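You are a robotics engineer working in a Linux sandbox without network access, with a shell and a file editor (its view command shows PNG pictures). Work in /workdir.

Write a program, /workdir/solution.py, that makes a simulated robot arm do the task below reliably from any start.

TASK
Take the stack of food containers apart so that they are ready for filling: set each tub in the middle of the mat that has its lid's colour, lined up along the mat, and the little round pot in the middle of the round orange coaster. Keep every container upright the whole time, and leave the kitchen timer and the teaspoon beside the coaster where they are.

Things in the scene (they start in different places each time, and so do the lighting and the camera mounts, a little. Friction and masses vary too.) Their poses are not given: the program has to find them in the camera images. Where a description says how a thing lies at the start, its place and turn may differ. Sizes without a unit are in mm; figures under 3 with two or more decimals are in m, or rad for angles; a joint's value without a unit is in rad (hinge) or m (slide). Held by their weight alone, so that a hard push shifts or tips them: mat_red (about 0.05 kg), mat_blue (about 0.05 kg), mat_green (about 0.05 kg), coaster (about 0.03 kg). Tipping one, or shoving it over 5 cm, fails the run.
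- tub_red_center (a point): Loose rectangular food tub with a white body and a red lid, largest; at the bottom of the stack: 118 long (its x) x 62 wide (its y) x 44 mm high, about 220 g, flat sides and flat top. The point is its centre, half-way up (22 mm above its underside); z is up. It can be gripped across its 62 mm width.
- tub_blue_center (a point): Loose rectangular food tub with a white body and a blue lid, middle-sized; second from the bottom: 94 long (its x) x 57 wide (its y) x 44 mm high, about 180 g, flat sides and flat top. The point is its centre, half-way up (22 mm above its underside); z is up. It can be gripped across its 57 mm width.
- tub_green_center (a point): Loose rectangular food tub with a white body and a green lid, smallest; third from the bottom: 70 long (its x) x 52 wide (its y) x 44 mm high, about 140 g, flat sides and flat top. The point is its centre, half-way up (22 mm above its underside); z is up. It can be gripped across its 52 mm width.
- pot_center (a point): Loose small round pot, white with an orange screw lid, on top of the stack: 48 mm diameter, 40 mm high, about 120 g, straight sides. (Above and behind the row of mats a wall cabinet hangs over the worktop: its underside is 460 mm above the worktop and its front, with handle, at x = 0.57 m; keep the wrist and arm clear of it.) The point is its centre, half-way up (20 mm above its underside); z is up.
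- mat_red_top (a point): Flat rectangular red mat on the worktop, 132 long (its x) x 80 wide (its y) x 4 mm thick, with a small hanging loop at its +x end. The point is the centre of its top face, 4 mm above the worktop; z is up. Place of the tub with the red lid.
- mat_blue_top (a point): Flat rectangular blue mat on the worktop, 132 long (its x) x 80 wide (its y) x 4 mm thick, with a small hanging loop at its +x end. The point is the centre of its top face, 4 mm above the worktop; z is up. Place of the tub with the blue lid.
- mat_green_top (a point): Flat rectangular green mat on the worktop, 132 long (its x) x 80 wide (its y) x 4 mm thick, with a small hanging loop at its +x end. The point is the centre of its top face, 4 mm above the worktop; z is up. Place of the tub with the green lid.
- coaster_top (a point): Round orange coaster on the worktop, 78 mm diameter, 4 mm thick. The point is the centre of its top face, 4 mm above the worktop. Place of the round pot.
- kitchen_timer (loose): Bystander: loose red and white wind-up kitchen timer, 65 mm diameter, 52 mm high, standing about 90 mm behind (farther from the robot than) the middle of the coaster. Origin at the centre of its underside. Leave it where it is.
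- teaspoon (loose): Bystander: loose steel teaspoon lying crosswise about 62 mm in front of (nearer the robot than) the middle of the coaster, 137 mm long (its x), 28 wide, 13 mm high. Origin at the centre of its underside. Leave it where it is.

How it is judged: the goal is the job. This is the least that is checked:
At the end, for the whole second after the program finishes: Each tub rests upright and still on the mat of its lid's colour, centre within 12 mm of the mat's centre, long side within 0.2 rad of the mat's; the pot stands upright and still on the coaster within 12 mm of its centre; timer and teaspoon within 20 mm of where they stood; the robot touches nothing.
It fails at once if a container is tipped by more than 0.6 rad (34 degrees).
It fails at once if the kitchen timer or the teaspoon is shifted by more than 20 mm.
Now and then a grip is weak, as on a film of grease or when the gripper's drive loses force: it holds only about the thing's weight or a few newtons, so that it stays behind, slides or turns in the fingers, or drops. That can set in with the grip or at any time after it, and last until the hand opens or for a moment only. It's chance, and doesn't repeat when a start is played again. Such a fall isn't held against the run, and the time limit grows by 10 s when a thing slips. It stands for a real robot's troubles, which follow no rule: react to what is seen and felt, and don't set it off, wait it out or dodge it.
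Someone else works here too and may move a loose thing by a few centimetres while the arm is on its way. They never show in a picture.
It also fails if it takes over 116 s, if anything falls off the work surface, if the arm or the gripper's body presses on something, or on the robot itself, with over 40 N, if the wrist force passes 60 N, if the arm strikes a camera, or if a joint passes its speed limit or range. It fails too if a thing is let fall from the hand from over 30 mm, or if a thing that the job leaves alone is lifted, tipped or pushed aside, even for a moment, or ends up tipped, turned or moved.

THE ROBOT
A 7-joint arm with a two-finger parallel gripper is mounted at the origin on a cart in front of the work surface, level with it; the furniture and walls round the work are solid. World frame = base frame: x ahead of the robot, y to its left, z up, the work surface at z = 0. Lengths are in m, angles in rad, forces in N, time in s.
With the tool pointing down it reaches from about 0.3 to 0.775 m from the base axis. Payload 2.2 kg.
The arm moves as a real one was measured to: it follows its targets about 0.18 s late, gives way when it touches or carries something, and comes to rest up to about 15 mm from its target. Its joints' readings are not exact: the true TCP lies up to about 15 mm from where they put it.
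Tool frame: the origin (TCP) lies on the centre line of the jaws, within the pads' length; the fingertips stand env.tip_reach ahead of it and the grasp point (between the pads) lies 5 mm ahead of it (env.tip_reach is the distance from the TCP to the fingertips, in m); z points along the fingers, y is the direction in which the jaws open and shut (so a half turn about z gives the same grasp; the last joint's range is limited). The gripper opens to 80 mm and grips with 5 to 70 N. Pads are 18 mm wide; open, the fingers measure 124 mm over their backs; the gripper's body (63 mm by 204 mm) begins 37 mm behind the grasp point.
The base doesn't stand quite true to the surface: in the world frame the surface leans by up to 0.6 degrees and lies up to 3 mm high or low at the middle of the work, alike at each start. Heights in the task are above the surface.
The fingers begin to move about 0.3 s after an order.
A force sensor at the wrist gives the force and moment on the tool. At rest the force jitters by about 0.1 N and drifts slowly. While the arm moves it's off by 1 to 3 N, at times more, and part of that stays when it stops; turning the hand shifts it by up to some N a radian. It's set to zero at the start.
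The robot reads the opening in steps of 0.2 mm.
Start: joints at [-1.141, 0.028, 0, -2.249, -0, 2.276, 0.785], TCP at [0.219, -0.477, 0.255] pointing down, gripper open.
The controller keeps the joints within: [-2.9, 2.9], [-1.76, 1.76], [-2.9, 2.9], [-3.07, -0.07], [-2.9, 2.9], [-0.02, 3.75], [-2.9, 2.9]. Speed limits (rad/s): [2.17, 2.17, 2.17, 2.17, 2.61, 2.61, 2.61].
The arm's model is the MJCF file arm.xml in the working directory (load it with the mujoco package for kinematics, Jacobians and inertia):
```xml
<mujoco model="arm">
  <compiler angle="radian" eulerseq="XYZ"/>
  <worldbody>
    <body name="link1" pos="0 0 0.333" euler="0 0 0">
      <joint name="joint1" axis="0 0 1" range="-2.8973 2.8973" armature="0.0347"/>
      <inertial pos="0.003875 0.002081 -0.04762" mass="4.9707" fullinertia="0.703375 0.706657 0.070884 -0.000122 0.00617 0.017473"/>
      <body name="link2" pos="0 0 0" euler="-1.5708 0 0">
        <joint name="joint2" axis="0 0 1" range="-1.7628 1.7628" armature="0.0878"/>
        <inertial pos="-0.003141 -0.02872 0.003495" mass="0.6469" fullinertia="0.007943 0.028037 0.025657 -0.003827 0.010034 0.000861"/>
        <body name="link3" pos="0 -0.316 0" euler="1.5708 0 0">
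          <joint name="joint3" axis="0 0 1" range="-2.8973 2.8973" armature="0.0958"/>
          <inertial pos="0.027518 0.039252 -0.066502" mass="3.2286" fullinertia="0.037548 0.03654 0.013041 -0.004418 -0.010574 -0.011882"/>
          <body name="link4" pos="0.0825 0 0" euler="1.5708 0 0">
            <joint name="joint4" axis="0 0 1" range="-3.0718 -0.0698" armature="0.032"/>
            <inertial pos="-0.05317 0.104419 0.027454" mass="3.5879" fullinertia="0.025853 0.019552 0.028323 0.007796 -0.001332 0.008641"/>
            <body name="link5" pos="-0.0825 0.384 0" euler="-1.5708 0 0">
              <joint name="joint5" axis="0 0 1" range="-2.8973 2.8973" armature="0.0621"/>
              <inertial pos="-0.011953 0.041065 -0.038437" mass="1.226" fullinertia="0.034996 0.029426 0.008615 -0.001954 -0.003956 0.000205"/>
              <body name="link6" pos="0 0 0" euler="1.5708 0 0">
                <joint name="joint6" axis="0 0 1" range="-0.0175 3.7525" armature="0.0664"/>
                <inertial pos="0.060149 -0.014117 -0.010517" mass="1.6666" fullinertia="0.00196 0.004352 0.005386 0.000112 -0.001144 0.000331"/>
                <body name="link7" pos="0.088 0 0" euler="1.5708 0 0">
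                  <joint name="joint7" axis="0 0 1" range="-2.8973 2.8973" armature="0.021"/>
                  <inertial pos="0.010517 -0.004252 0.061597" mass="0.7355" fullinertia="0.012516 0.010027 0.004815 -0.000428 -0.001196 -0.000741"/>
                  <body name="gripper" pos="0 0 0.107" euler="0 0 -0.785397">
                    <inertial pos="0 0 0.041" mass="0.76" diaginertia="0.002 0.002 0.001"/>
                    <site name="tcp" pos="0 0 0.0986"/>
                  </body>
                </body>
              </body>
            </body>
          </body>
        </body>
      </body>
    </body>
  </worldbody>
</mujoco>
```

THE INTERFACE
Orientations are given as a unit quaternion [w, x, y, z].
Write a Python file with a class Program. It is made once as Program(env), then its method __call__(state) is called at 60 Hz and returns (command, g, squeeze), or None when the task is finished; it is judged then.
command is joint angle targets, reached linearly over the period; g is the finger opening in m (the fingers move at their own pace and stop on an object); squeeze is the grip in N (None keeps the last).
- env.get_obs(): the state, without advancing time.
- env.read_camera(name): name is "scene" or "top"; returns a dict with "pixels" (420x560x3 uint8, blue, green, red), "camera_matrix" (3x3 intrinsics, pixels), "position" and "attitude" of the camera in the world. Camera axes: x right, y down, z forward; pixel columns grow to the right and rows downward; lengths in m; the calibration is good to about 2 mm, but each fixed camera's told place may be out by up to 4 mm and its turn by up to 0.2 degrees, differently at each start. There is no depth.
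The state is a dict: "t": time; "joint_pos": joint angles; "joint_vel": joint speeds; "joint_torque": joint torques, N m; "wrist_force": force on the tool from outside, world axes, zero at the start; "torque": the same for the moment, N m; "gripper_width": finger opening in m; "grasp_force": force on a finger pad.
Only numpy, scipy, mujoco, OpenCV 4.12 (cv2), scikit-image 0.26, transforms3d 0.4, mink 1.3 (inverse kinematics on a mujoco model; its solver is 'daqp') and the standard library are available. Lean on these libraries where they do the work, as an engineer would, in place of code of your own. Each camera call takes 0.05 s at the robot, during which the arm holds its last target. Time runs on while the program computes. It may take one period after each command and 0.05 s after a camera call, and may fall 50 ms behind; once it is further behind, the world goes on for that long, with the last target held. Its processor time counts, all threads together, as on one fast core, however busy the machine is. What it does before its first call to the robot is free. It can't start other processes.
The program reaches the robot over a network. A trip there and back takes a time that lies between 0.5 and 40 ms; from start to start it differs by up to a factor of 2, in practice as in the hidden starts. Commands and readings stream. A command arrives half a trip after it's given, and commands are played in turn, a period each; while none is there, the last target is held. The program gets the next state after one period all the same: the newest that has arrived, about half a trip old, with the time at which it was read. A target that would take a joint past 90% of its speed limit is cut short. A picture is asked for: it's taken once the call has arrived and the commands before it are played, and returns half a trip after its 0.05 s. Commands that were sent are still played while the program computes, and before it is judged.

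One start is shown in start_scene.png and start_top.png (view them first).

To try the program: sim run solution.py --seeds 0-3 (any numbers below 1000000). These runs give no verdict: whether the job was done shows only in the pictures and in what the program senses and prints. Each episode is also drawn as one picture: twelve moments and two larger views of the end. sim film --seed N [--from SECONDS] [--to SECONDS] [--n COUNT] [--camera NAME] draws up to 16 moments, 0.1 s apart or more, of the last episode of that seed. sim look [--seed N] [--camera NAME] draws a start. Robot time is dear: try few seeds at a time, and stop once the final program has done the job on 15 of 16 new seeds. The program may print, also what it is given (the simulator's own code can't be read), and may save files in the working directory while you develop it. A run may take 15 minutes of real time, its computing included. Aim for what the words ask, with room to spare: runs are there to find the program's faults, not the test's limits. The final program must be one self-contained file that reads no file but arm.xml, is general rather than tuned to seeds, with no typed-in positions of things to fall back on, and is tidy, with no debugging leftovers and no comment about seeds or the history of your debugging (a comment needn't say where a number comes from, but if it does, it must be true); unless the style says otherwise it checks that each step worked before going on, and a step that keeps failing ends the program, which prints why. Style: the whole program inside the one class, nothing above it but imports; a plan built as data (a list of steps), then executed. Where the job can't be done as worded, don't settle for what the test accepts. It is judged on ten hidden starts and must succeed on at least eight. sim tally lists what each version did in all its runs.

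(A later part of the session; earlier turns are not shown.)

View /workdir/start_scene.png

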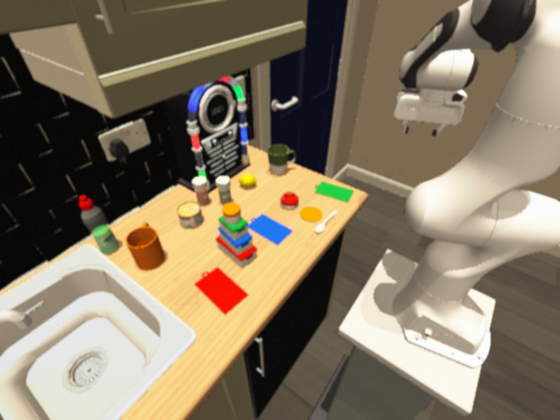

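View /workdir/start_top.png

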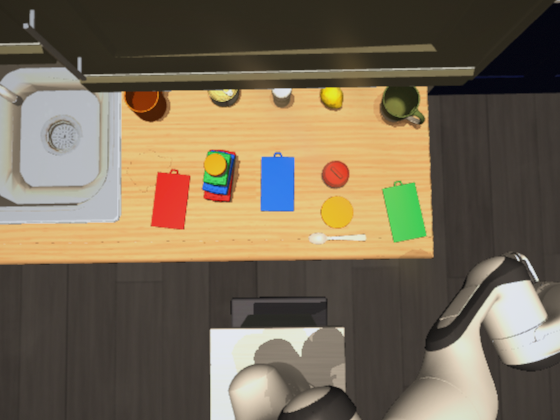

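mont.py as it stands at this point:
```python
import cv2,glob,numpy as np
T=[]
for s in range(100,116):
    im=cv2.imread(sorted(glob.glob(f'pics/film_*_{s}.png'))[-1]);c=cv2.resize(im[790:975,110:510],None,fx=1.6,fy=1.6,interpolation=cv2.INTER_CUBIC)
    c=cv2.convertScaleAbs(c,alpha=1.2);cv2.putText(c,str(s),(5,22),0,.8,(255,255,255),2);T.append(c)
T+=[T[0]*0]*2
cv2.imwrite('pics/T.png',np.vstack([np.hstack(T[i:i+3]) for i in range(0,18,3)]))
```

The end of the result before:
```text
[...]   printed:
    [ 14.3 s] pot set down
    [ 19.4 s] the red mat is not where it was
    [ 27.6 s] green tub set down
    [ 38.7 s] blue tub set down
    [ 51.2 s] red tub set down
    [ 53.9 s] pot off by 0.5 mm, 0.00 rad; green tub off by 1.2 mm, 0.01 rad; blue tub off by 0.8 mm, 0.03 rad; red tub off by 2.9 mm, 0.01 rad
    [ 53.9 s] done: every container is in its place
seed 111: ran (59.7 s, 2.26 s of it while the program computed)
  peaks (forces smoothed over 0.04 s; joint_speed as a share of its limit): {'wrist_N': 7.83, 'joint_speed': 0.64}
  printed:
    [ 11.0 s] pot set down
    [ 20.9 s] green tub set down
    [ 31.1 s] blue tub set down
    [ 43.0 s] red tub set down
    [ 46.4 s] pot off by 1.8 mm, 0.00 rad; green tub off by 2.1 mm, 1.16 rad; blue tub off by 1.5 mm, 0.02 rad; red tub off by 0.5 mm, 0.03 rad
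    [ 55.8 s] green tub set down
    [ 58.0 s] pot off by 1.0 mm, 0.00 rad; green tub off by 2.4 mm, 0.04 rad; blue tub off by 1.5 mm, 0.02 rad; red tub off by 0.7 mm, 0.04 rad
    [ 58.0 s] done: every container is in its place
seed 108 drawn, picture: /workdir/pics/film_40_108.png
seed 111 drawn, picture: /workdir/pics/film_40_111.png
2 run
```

```bash
cd /workdir; sim run solution.py --seeds 200-207 | grep -v "set down\|drawn"
```

```text
seed 200: ran (47.29 s, 1.57 s of it while the program computed)
  peaks (forces smoothed over 0.04 s; joint_speed as a share of its limit): {'wrist_N': 11.71, 'joint_speed': 0.59}
  printed:
    [ 45.7 s] pot off by 0.7 mm, 0.00 rad; green tub off by 1.3 mm, 0.01 rad; blue tub off by 0.7 mm, 0.01 rad; red tub off by 1.1 mm, 0.05 rad
    [ 45.7 s] done: every container is in its place
seed 201: ran (47.33 s, 1.88 s of it while the program computed)
  peaks (forces smoothed over 0.04 s; joint_speed as a share of its limit): {'wrist_N': 11.72, 'joint_speed': 0.62}
  printed:
    [ 45.6 s] pot off by 1.0 mm, 0.00 rad; green tub off by 2.1 mm, 0.02 rad; blue tub off by 1.0 mm, 0.02 rad; red tub off by 1.2 mm, 0.01 rad
    [ 45.6 s] done: every container is in its place
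seed 202: ran (47.15 s, 2.02 s of it while the program computed)
  peaks (forces smoothed over 0.04 s; joint_speed as a share of its limit): {'wrist_N': 10.35, 'joint_speed': 0.52}
  printed:
    [ 45.4 s] pot off by 1.8 mm, 0.00 rad; green tub off by 0.2 mm, 0.00 rad; blue tub off by 0.0 mm, 0.01 rad; red tub off by 0.4 mm, 0.00 rad
    [ 45.4 s] done: every container is in its place
seed 203: ran (50.25 s, 2.13 s of it while the program computed)
  peaks (forces smoothed over 0.04 s; joint_speed as a share of its limit): {'wrist_N': 10.32, 'joint_speed': 0.63}; upsets: ['mat_red was moved 23 mm at 9.9 s']
  printed:
    [ 14.2 s] the red mat is not where it was
    [ 48.5 s] pot off by 1.4 mm, 0.00 rad; green tub off by 2.5 mm, 0.00 rad; blue tub off by 0.3 mm, 0.00 rad; red tub off by 1.1 mm, 0.03 rad
    [ 48.5 s] done: every container is in its place
seed 204: ran (50.57 s, 1.77 s of it while the program computed)
  peaks (forces smoothed over 0.04 s; joint_speed as a share of its limit): {'wrist_N': 7.92, 'joint_speed': 0.61}
  printed:
    [ 48.8 s] pot off by 0.4 mm, 0.00 rad; green tub off by 1.1 mm, 0.01 rad; blue tub off by 2.4 mm, 0.00 rad; red tub off by 1.6 mm, 0.01 rad
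    [ 48.8 s] done: every container is in its place
seed 205: ran (62.79 s, 2.62 s of it while the program computed)
  peaks (forces smoothed over 0.04 s; joint_speed as a share of its limit): {'wrist_N': 9.37, 'joint_speed': 0.61}; upsets: ['mat_red was moved 21 mm at 5.9 s']
  printed:
    [ 16.1 s] the red mat is not where it was
    [ 46.0 s] pot off by 0.5 mm, 0.00 rad; green tub off by 0.7 mm, 0.12 rad; blue tub off by 1.2 mm, 0.01 rad; red tub off by 0.8 mm, 0.08 rad
    [ 51.1 s] transfer green tub: poor grip (54 mm, 29 N)
    [ 61.0 s] pot off by 0.5 mm, 0.00 rad; green tub off by 1.9 mm, 0.00 rad; blue tub off by 1.2 mm, 0.01 rad; red tub off by 1.3 mm, 0.08 rad
    [ 61.0 s] done: every container is in its place
seed 206: ran (50.46 s, 2.36 s of it while the program computed)
  peaks (forces smoothed over 0.04 s; joint_speed as a share of its limit): {'wrist_N': 9.68, 'joint_speed': 0.63}; upsets: ['mat_red was moved 22 mm at 20.9 s']
  printed:
    [ 26.7 s] the red mat is not where it was
    [ 48.6 s] pot off by 3.0 mm, 0.00 rad; green tub off by 2.5 mm, 0.01 rad; blue tub off by 2.3 mm, 0.01 rad; red tub off by 1.0 mm, 0.01 rad
    [ 48.6 s] done: every container is in its place
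seed 207: ran (47.3 s, 2.33 s of it while the program computed)
  peaks (forces smoothed over 0.04 s; joint_speed as a share of its limit): {'wrist_N': 10.04, 'joint_speed': 0.55}; upsets: ['mat_red was moved 16 mm at 2.2 s']
  printed:
    [  3.8 s] the red mat is not where it was
    [ 45.5 s] pot off by 2.6 mm, 0.00 rad; green tub off by 0.3 mm, 0.03 rad; blue tub off by 2.2 mm, 0.00 rad; red tub off by 2.1 mm, 0.00 rad
    [ 45.5 s] done: every container is in its place
8 run
```

```bash
cd /workdir; sim run solution.py --seeds 208-215 | grep -v "set down\|drawn"; sed -i 's/range(100,116)/range(200,216)/' mont.py; python mont.py
```

View /workdir/pics/T.png

```text
seed 208: ran (49.32 s, 1.56 s of it while the program computed)
  peaks (forces smoothed over 0.04 s; joint_speed as a share of its limit): {'wrist_N': 9.51, 'joint_speed': 0.62}
  printed:
    [ 47.6 s] pot off by 1.2 mm, 0.00 rad; green tub off by 1.5 mm, 0.01 rad; blue tub off by 1.2 mm, 0.02 rad; red tub off by 2.4 mm, 0.01 rad
    [ 47.6 s] done: every container is in its place
seed 209: ran (62.58 s, 2.71 s of it while the program computed)
  peaks (forces smoothed over 0.04 s; joint_speed as a share of its limit): {'wrist_N': 10.6, 'joint_speed': 0.62}
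  printed:
    [ 46.0 s] pot off by 1.4 mm, 0.00 rad; green tub off by 1.1 mm, 1.23 rad; blue tub off by 1.8 mm, 0.02 rad; red tub off by 0.9 mm, 0.00 rad
    [ 60.9 s] pot off by 1.4 mm, 0.00 rad; green tub off by 1.8 mm, 0.00 rad; blue tub off by 1.8 mm, 0.02 rad; red tub off by 0.9 mm, 0.00 rad
    [ 60.9 s] done: every container is in its place
seed 210: ran (48.12 s, 2.25 s of it while the program computed)
  peaks (forces smoothed over 0.04 s; joint_speed as a share of its limit): {'wrist_N': 9.35, 'joint_speed': 0.62}; upsets: ['mat_red was moved 23 mm at 8.9 s']
  printed:
    [ 13.6 s] the red mat is not where it was
    [ 46.4 s] pot off by 2.8 mm, 0.00 rad; green tub off by 3.2 mm, 0.02 rad; blue tub off by 2.5 mm, 0.01 rad; red tub off by 4.6 mm, 0.04 rad
    [ 46.4 s] done: every container is in its place
seed 211: ran (51.74 s, 2.14 s of it while the program computed)
  peaks (forces smoothed over 0.04 s; joint_speed as a share of its limit): {'wrist_N': 8.88, 'joint_speed': 0.64}; upsets: ['mat_red was moved 22 mm at 4.1 s']
  printed:
    [ 13.7 s] the red mat is not where it was
    [ 39.2 s] transfer red tub: it slipped out of the fingers
    [ 50.1 s] pot off by 0.1 mm, 0.00 rad; green tub off by 1.4 mm, 0.03 rad; blue tub off by 2.6 mm, 0.04 rad; red tub off by 0.7 mm, 0.01 rad
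    [ 50.1 s] done: every container is in its place
seed 212: ran (53.23 s, 1.93 s of it while the program computed)
  peaks (forces smoothed over 0.04 s; joint_speed as a share of its limit): {'wrist_N': 8.53, 'joint_speed': 0.62}
  printed:
    [ 51.6 s] pot off by 1.7 mm, 0.00 rad; green tub off by 4.5 mm, 0.01 rad; blue tub off by 0.5 mm, 0.04 rad; red tub off by 2.9 mm, 0.03 rad
    [ 51.6 s] done: every container is in its place
seed 213: ran (56.71 s, 1.98 s of it while the program computed)
  peaks (forces smoothed over 0.04 s; joint_speed as a share of its limit): {'wrist_N': 8.01, 'joint_speed': 0.61}
  printed:
    [ 31.1 s] transfer blue tub: it slipped out of the fingers
    [ 55.1 s] pot off by 1.7 mm, 0.00 rad; green tub off by 1.9 mm, 0.02 rad; blue tub off by 1.6 mm, 0.01 rad; red tub off by 1.6 mm, 0.01 rad
    [ 55.1 s] done: every container is in its place
seed 214: ran (59.21 s, 2.44 s of it while the program computed)
  peaks (forces smoothed over 0.04 s; joint_speed as a share of its limit): {'wrist_N': 10.37, 'joint_speed': 0.63}; upsets: ['mat_red was moved 24 mm at 2.1 s']
  printed:
    [  3.9 s] the red mat is not where it was
    [ 45.9 s] pot off by 1.6 mm, 0.00 rad; green tub off by 2.1 mm, 0.52 rad; blue tub off by 2.4 mm, 0.00 rad; red tub off by 1.9 mm, 0.01 rad
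    [ 57.5 s] pot off by 1.6 mm, 0.00 rad; green tub off by 2.3 mm, 0.00 rad; blue tub off by 2.4 mm, 0.02 rad; red tub off by 2.0 mm, 0.01 rad
    [ 57.5 s] done: every container is in its place
seed 215: ran (49.62 s, 1.96 s of it while the program computed)
  peaks (forces smoothed over 0.04 s; joint_speed as a share of its limit): {'wrist_N': 9.2, 'joint_speed': 0.61}; upsets: ['mat_red was moved 25 mm at 19.4 s']
  printed:
    [ 26.4 s] the red mat is not where it was
    [ 48.0 s] pot off by 1.9 mm, 0.00 rad; green tub off by 1.4 mm, 0.01 rad; blue tub off by 0.5 mm, 0.00 rad; red tub off by 1.1 mm, 0.02 rad
    [ 48.0 s] done: every container is in its place
8 run
```

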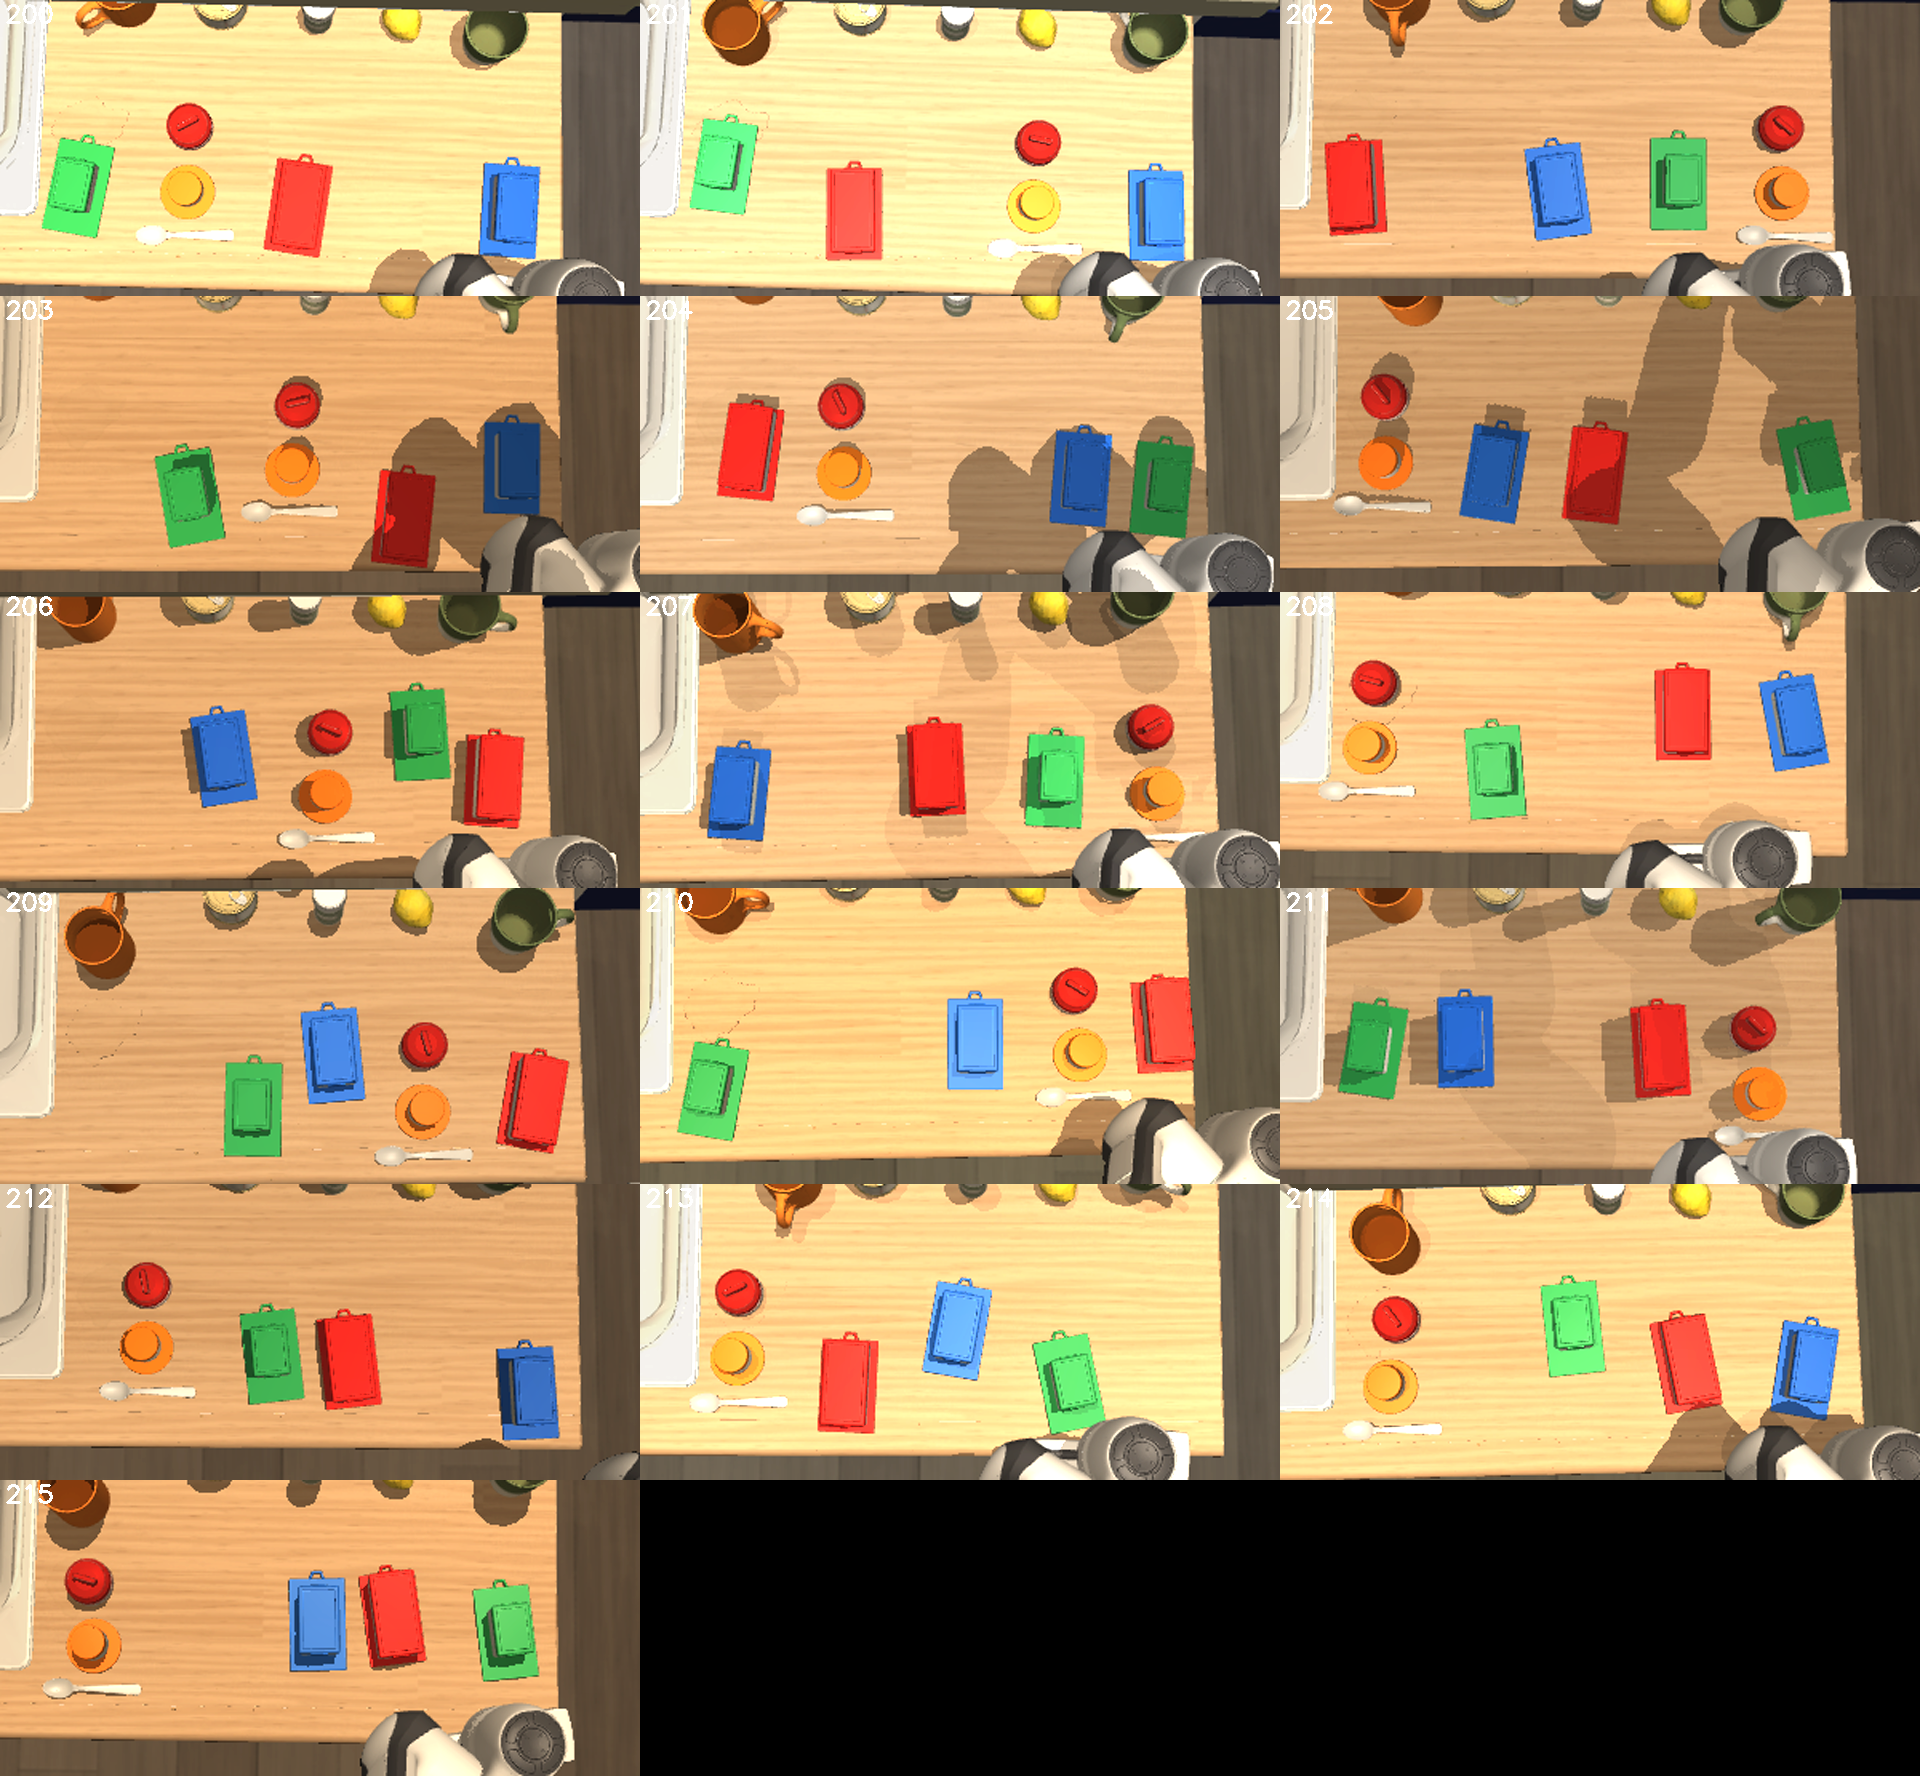

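```bash
cd /workdir; sim film --seed 211 --from 37.5 --to 41 --n 12 --camera scene; sim tally; sed -n '/def sight_hand/,/def locate/p' solution.py | head -150; cp $(ls -t pics/film*211* | head -1) pics/slip.png
```

View /workdir/pics/slip.png

```text
picture: /workdir/pics/part_0_211.png
version 1, grab.py: 8 runs, on seeds 0-7; peak wrist force 0 N, highest fall 0 mm, largest shift of a thing to be left alone 0 mm
version 2, probe.py: 1 runs, on seeds 0; peak wrist force 2 N, highest fall 0 mm, largest shift of a thing to be left alone 0 mm
version 3, cal.py: 3 runs, on seeds 1-3; peak wrist force 10 N, highest fall 0 mm, largest shift of a thing to be left alone 0 mm
version 4, dev.py: 4 runs, on seeds 0-3; peak wrist force 10 N, highest fall 0 mm, largest shift of a thing to be left alone 0 mm
version 5, dev.py: 4 runs, on seeds 13,21,23,37; peak wrist force 13 N, highest fall 0 mm, largest shift of a thing to be left alone 0 mm
version 6, fault.py: 1 runs, on seeds 32; peak wrist force 11 N, highest fall 6 mm, largest shift of a thing to be left alone 0 mm
version 7, solution.py: 16 runs, on seeds 100-115; peak wrist force 14 N, highest fall 0 mm, largest shift of a thing to be left alone 0 mm
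version 8, dev.py: 1 runs, on seeds 111; peak wrist force 8 N, highest fall 0 mm, largest shift of a thing to be left alone 0 mm
version 9, solution.py as it stands: 18 runs, on seeds 108,111,200-215; peak wrist force 12 N, highest fall 0 mm, largest shift of a thing to be left alone 0 mm
    def sight_hand(self, views):
        """Corrects the calibration by the wrist's cap and a pad; returns how many were seen."""
        top, scene = views
        joints, seen = top.joints, 0
        tool = self.tool_frame(joints, self.calibration)
        side = -np.sign((self.scene_position - tool[:3, 3]) @ tool[:3, 1])
        # The cap does not turn with the last joint.
        cap = np.append(self.CAP_SIDEWAYS * self.heading(-np.pi / 4 - joints[6]), -self.CAP_BEHIND_TCP)
        pad = (self.PAD_CENTRE + [0, scene.opening / 2, 0]) * [1, side, 1]
        for view, marker, find in ((top, cap, self.find_cap), (scene, pad, self.find_pad)):
            pixel = find(view, self.tool_frame(joints, self.calibration), marker)
            if pixel is not None:
                seen += self.learn(
                    lambda c: self.project(view, self.apply(self.tool_frame(joints, c), marker), c) - pixel, 0.5)
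        return seen

    def find_cap(self, view, tool, marker):
        """The centre of the dark disc on top of the wrist, as the best dark-to-light ring."""
        centre = self.apply(tool, marker)
        guess = self.project(view, centre)
        radius = np.linalg.norm(self.project(view, centre + [0, self.CAP_RADIUS, 0]) - guess)
        angles = np.linspace(0, 2 * np.pi, 48, endpoint=False)
        ring = np.c_[np.cos(angles), np.sin(angles)]
        shade = cv2.GaussianBlur(np.log(view.value + np.float32(10)), (0, 0), 0.7)
        for step, count in ((1.0, 14), (0.1, 10)):
            tries = guess + step * self.grid(count, 2)
            outer, inner = (self.sample(shade, tries[:, None] + (radius + d) * ring) for d in (1.2, -1.2))
            best = (outer - inner).mean(1).argmax()
            guess = tries[best]
        return guess if np.percentile((outer - inner)[best], 15) > 0.15 else None

    def find_pad(self, view, tool, marker):
        """The centre of the dark pad that faces the camera, if it is in full view."""
        forearm = self.arm_cover(view.joints, [self.FOREARM_END])
        if self.held or self.shadowed(self.apply(tool, marker)[None], self.scene_position, *forearm)[0]:
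            return None
        corners = marker + self.PAD_HALF * np.array([[-1, 0, -1], [-1, 0, 1], [1, 0, 1], [1, 0, -1]])
        corners = self.project(view, self.apply(tool, corners)).astype(np.float32)
        area, guess = cv2.contourArea(corners), corners.mean(0)
        tries = np.round(guess) + self.grid(7, 2)
        value = view.value.astype(np.float32)
        u, v = tries[self.sample(cv2.blur(value, (3, 3)), tries[None]).argmin()].astype(int)
        surroundings = np.median(self.sample(value, ([u, v] + self.grid(6, 2))[None]))
        darkness = np.maximum(value[v, u] + 0.35 * (surroundings - value[v, u]) - value, 0)
        labels = cv2.connectedComponents((darkness > 0).astype(np.uint8))[1]
        rows, columns = np.nonzero(labels == labels[v, u])
        if surroundings > max(1.6 * value[v, u], 60) and 0.7 * area < len(rows) < 1.6 * area + 8:
            return np.average(np.c_[columns, rows], axis=0, weights=darkness[rows, columns])
        return None

    # ------------------------------------------------------------------ seeing things

    def look(self):
        """Takes both pictures and sorts their pixels by colour."""
        views = []
        for name in ("top", "scene"):
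            shot = self.env.read_camera(name)
            views.append(SimpleNamespace(
                name=name, matrix=np.array(shot["camera_matrix"]), pixels=shot["pixels"],
                frame=self.frame(quat2mat(shot["attitude"]), shot["position"]),
                joints=np.array(self.state["joint_pos"]), opening=self.state["gripper_width"]))
        self.top_position, self.scene_position = (view.frame[:3, 3] for view in views)
        for view in views:
            self.classify(view)
        return views

    def classify(self, view):
        hue, saturation, view.value = cv2.split(cv2.cvtColor(view.pixels, cv2.COLOR_BGR2HSV))
        if view.name not in self.wood:
            spots = self.project(view, np.c_[self.area_grid(0.02), np.zeros(len(self.area_grid(0.02)))])[None]
            self.wood[view.name] = [np.median(self.sample(channel, spots)) for channel in (hue, saturation)]
        wood_hue, wood_saturation = self.wood[view.name]
        vivid = (saturation > 90) & (view.value > 40)
        view.colours = {
            "red": vivid & ((hue < 7) | (hue > 170)),
            "green": vivid & (hue > 42) & (hue < 85),
            "blue": vivid & (hue > 95) & (hue < 128),
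            "orange": (hue >= 9) & (hue < 28) & (saturation > wood_saturation + 45) & (view.value > 90),
            "white": saturation < 0.65 * wood_saturation,
            "wood": (abs(hue - wood_hue) < 7) & (abs(saturation - wood_saturation - 8) < 36),
        }
        view.shares = {colour: self.colour_share(view, colour) for colour in self.COLOUR_AXES}
        view.shares["white"] = view.colours["white"] * (1 - np.max(list(view.shares.values()), axis=0))
        cover = np.zeros(hue.shape, np.uint8)
        centres, radii = self.arm_cover(view.joints)
        depths = self.apply(np.linalg.inv(self.camera_frame(view, self.calibration)), centres)[:, 2]
        for pixel, radius, depth in zip(self.project(view, centres), radii, depths):
            if depth > radius:
                cv2.circle(cover, pixel.astype(int), int(1.1 * view.matrix[0, 0] * radius / depth), 1, -1)
        colourless = view.colours["white"] | (view.value < 70)
        view.arm = cv2.dilate(cover * colourless, np.ones((3, 3), np.uint8)) > 0

    def colour_share(self, view, colour):
        """How much of each pixel has the colour: whole inside its patches, graded at their edges."""
        mask, kernel = view.colours[colour].astype(np.uint8), np.ones((3, 3), np.uint8)
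        inside = cv2.erode(mask, kernel) > 0
        edge = (cv2.dilate(mask, kernel) > 0) & ~inside
        share = inside.astype(np.float32)
        if inside.any():
            axis, floor = self.COLOUR_AXES[colour]
            pure, mixed = (view.pixels[part] @ axis / (view.pixels[part].sum(1) + 1) for part in (inside, edge))
            share[edge] = np.clip((mixed / np.median(pure) - floor) / 0.65, 0, 1)
        return share

    def find_stack(self, top):
        """The rough place of the stack: where all four lid colours meet, the mats aside."""
        free = ~np.any([self.silhouette(thing, top, 5) for name, thing in self.things.items()
                        if name not in self.PLACES], axis=0)
        counts = [cv2.GaussianBlur((top.colours[self.things[name].colour] & free).astype(np.float32), (0, 0), 10)
                  for name in self.PLACES]
        spots = self.area_grid(0.008)
        pixels = self.project(top, np.c_[spots, np.full(len(spots), 0.13)])
        return spots[self.sample(np.prod(counts, axis=0), pixels[None]).argmax()]

    def find_clutter(self, top):
        """Obstacle points for whatever stands on the worktop behind the row."""
        spots = np.array(list(itertools.product(np.arange(0.56, 0.70, 0.005), np.arange(-0.34, 0.36, 0.005))))
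        other = ~top.colours["wood"]
        for thing in self.things.values():
            other &= ~self.silhouette(thing, top, 7)
        other = cv2.morphologyEx(other.astype(np.uint8), cv2.MORPH_OPEN, np.ones((3, 3), np.uint8))
        pixels = self.project(top, np.c_[spots, np.full(len(spots), self.CLUTTER_HEIGHT / 2)])
        spots = spots[self.sample(other, pixels[None])[0] > 0]
        return np.c_[spots, np.full(len(spots), self.CLUTTER_HEIGHT)]

    def track(self, views, names, focus=()):
        """Updates the named things' poses; returns the names in focus that were not found.

        A thing in focus is measured afresh; any other keeps its pose unless the pictures
        clearly show it elsewhere. Things hide each other, so a change calls for another pass.
        """
        things = sorted((self.things[name] for name in names), key=lambda thing: -thing.pose[2])
        first = {thing.name: thing.pose for thing in things if not thing.lost}
        for _ in range(3):
            before = np.array([thing.pose[:3] for thing in things])
            found = {thing.name: self.locate(thing, views, thing.name in focus) for thing in things}
            if abs(before - [thing.pose[:3] for thing in things]).max() < 0.006:
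                break
        for name, pose in first.items():
            if np.linalg.norm(self.things[name].pose[:2] - pose[:2]) > 0.012:
                self.say(f"the {name} is not where it was")
        return [name for name in focus if not found[name]]

    def locate(self, thing, views, afresh):
```

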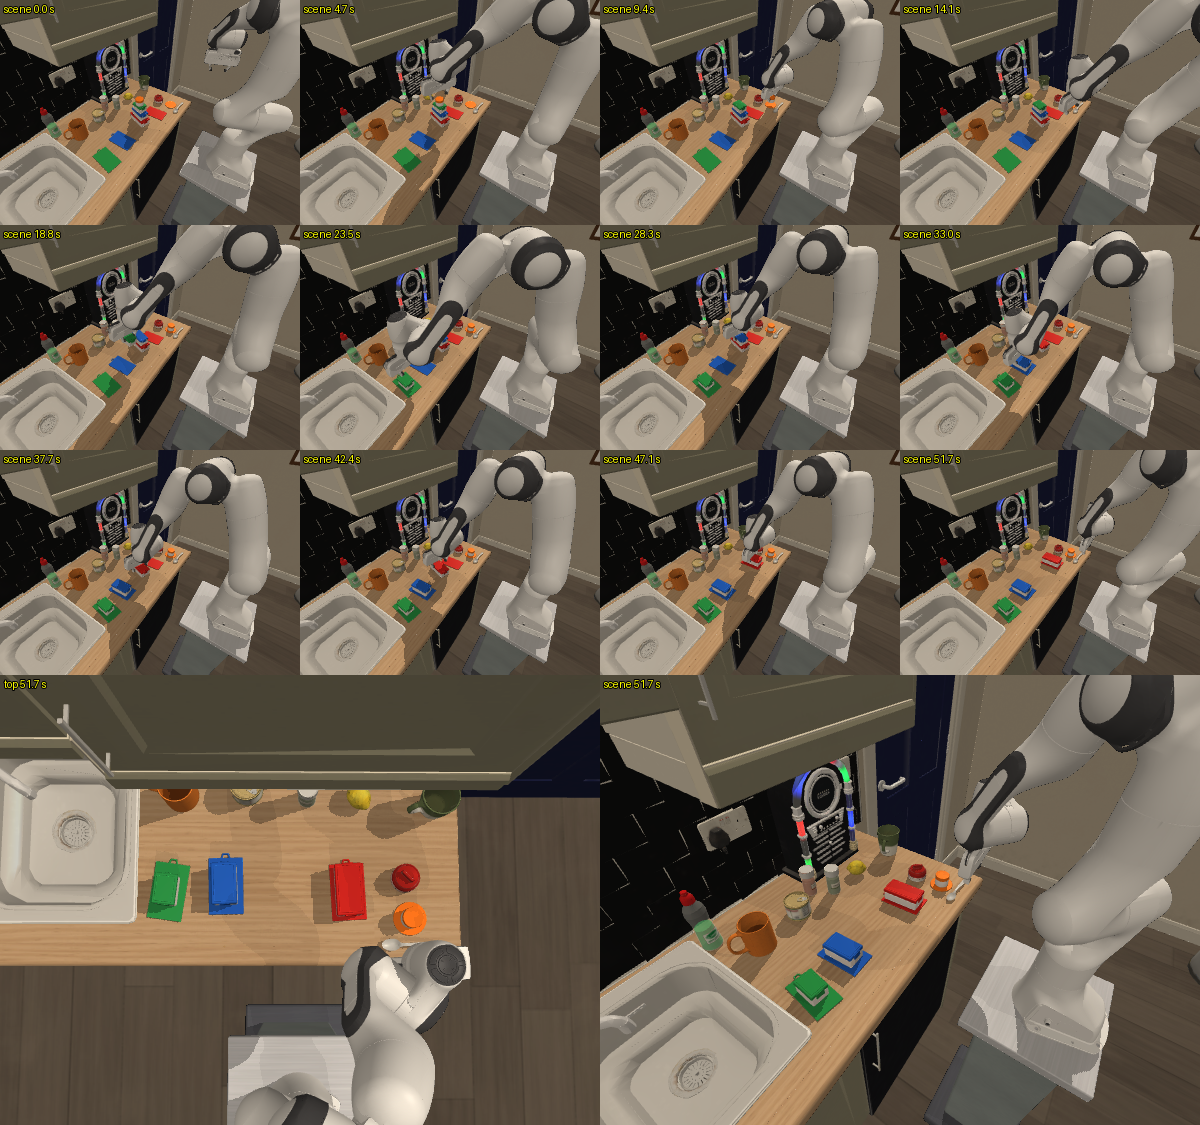

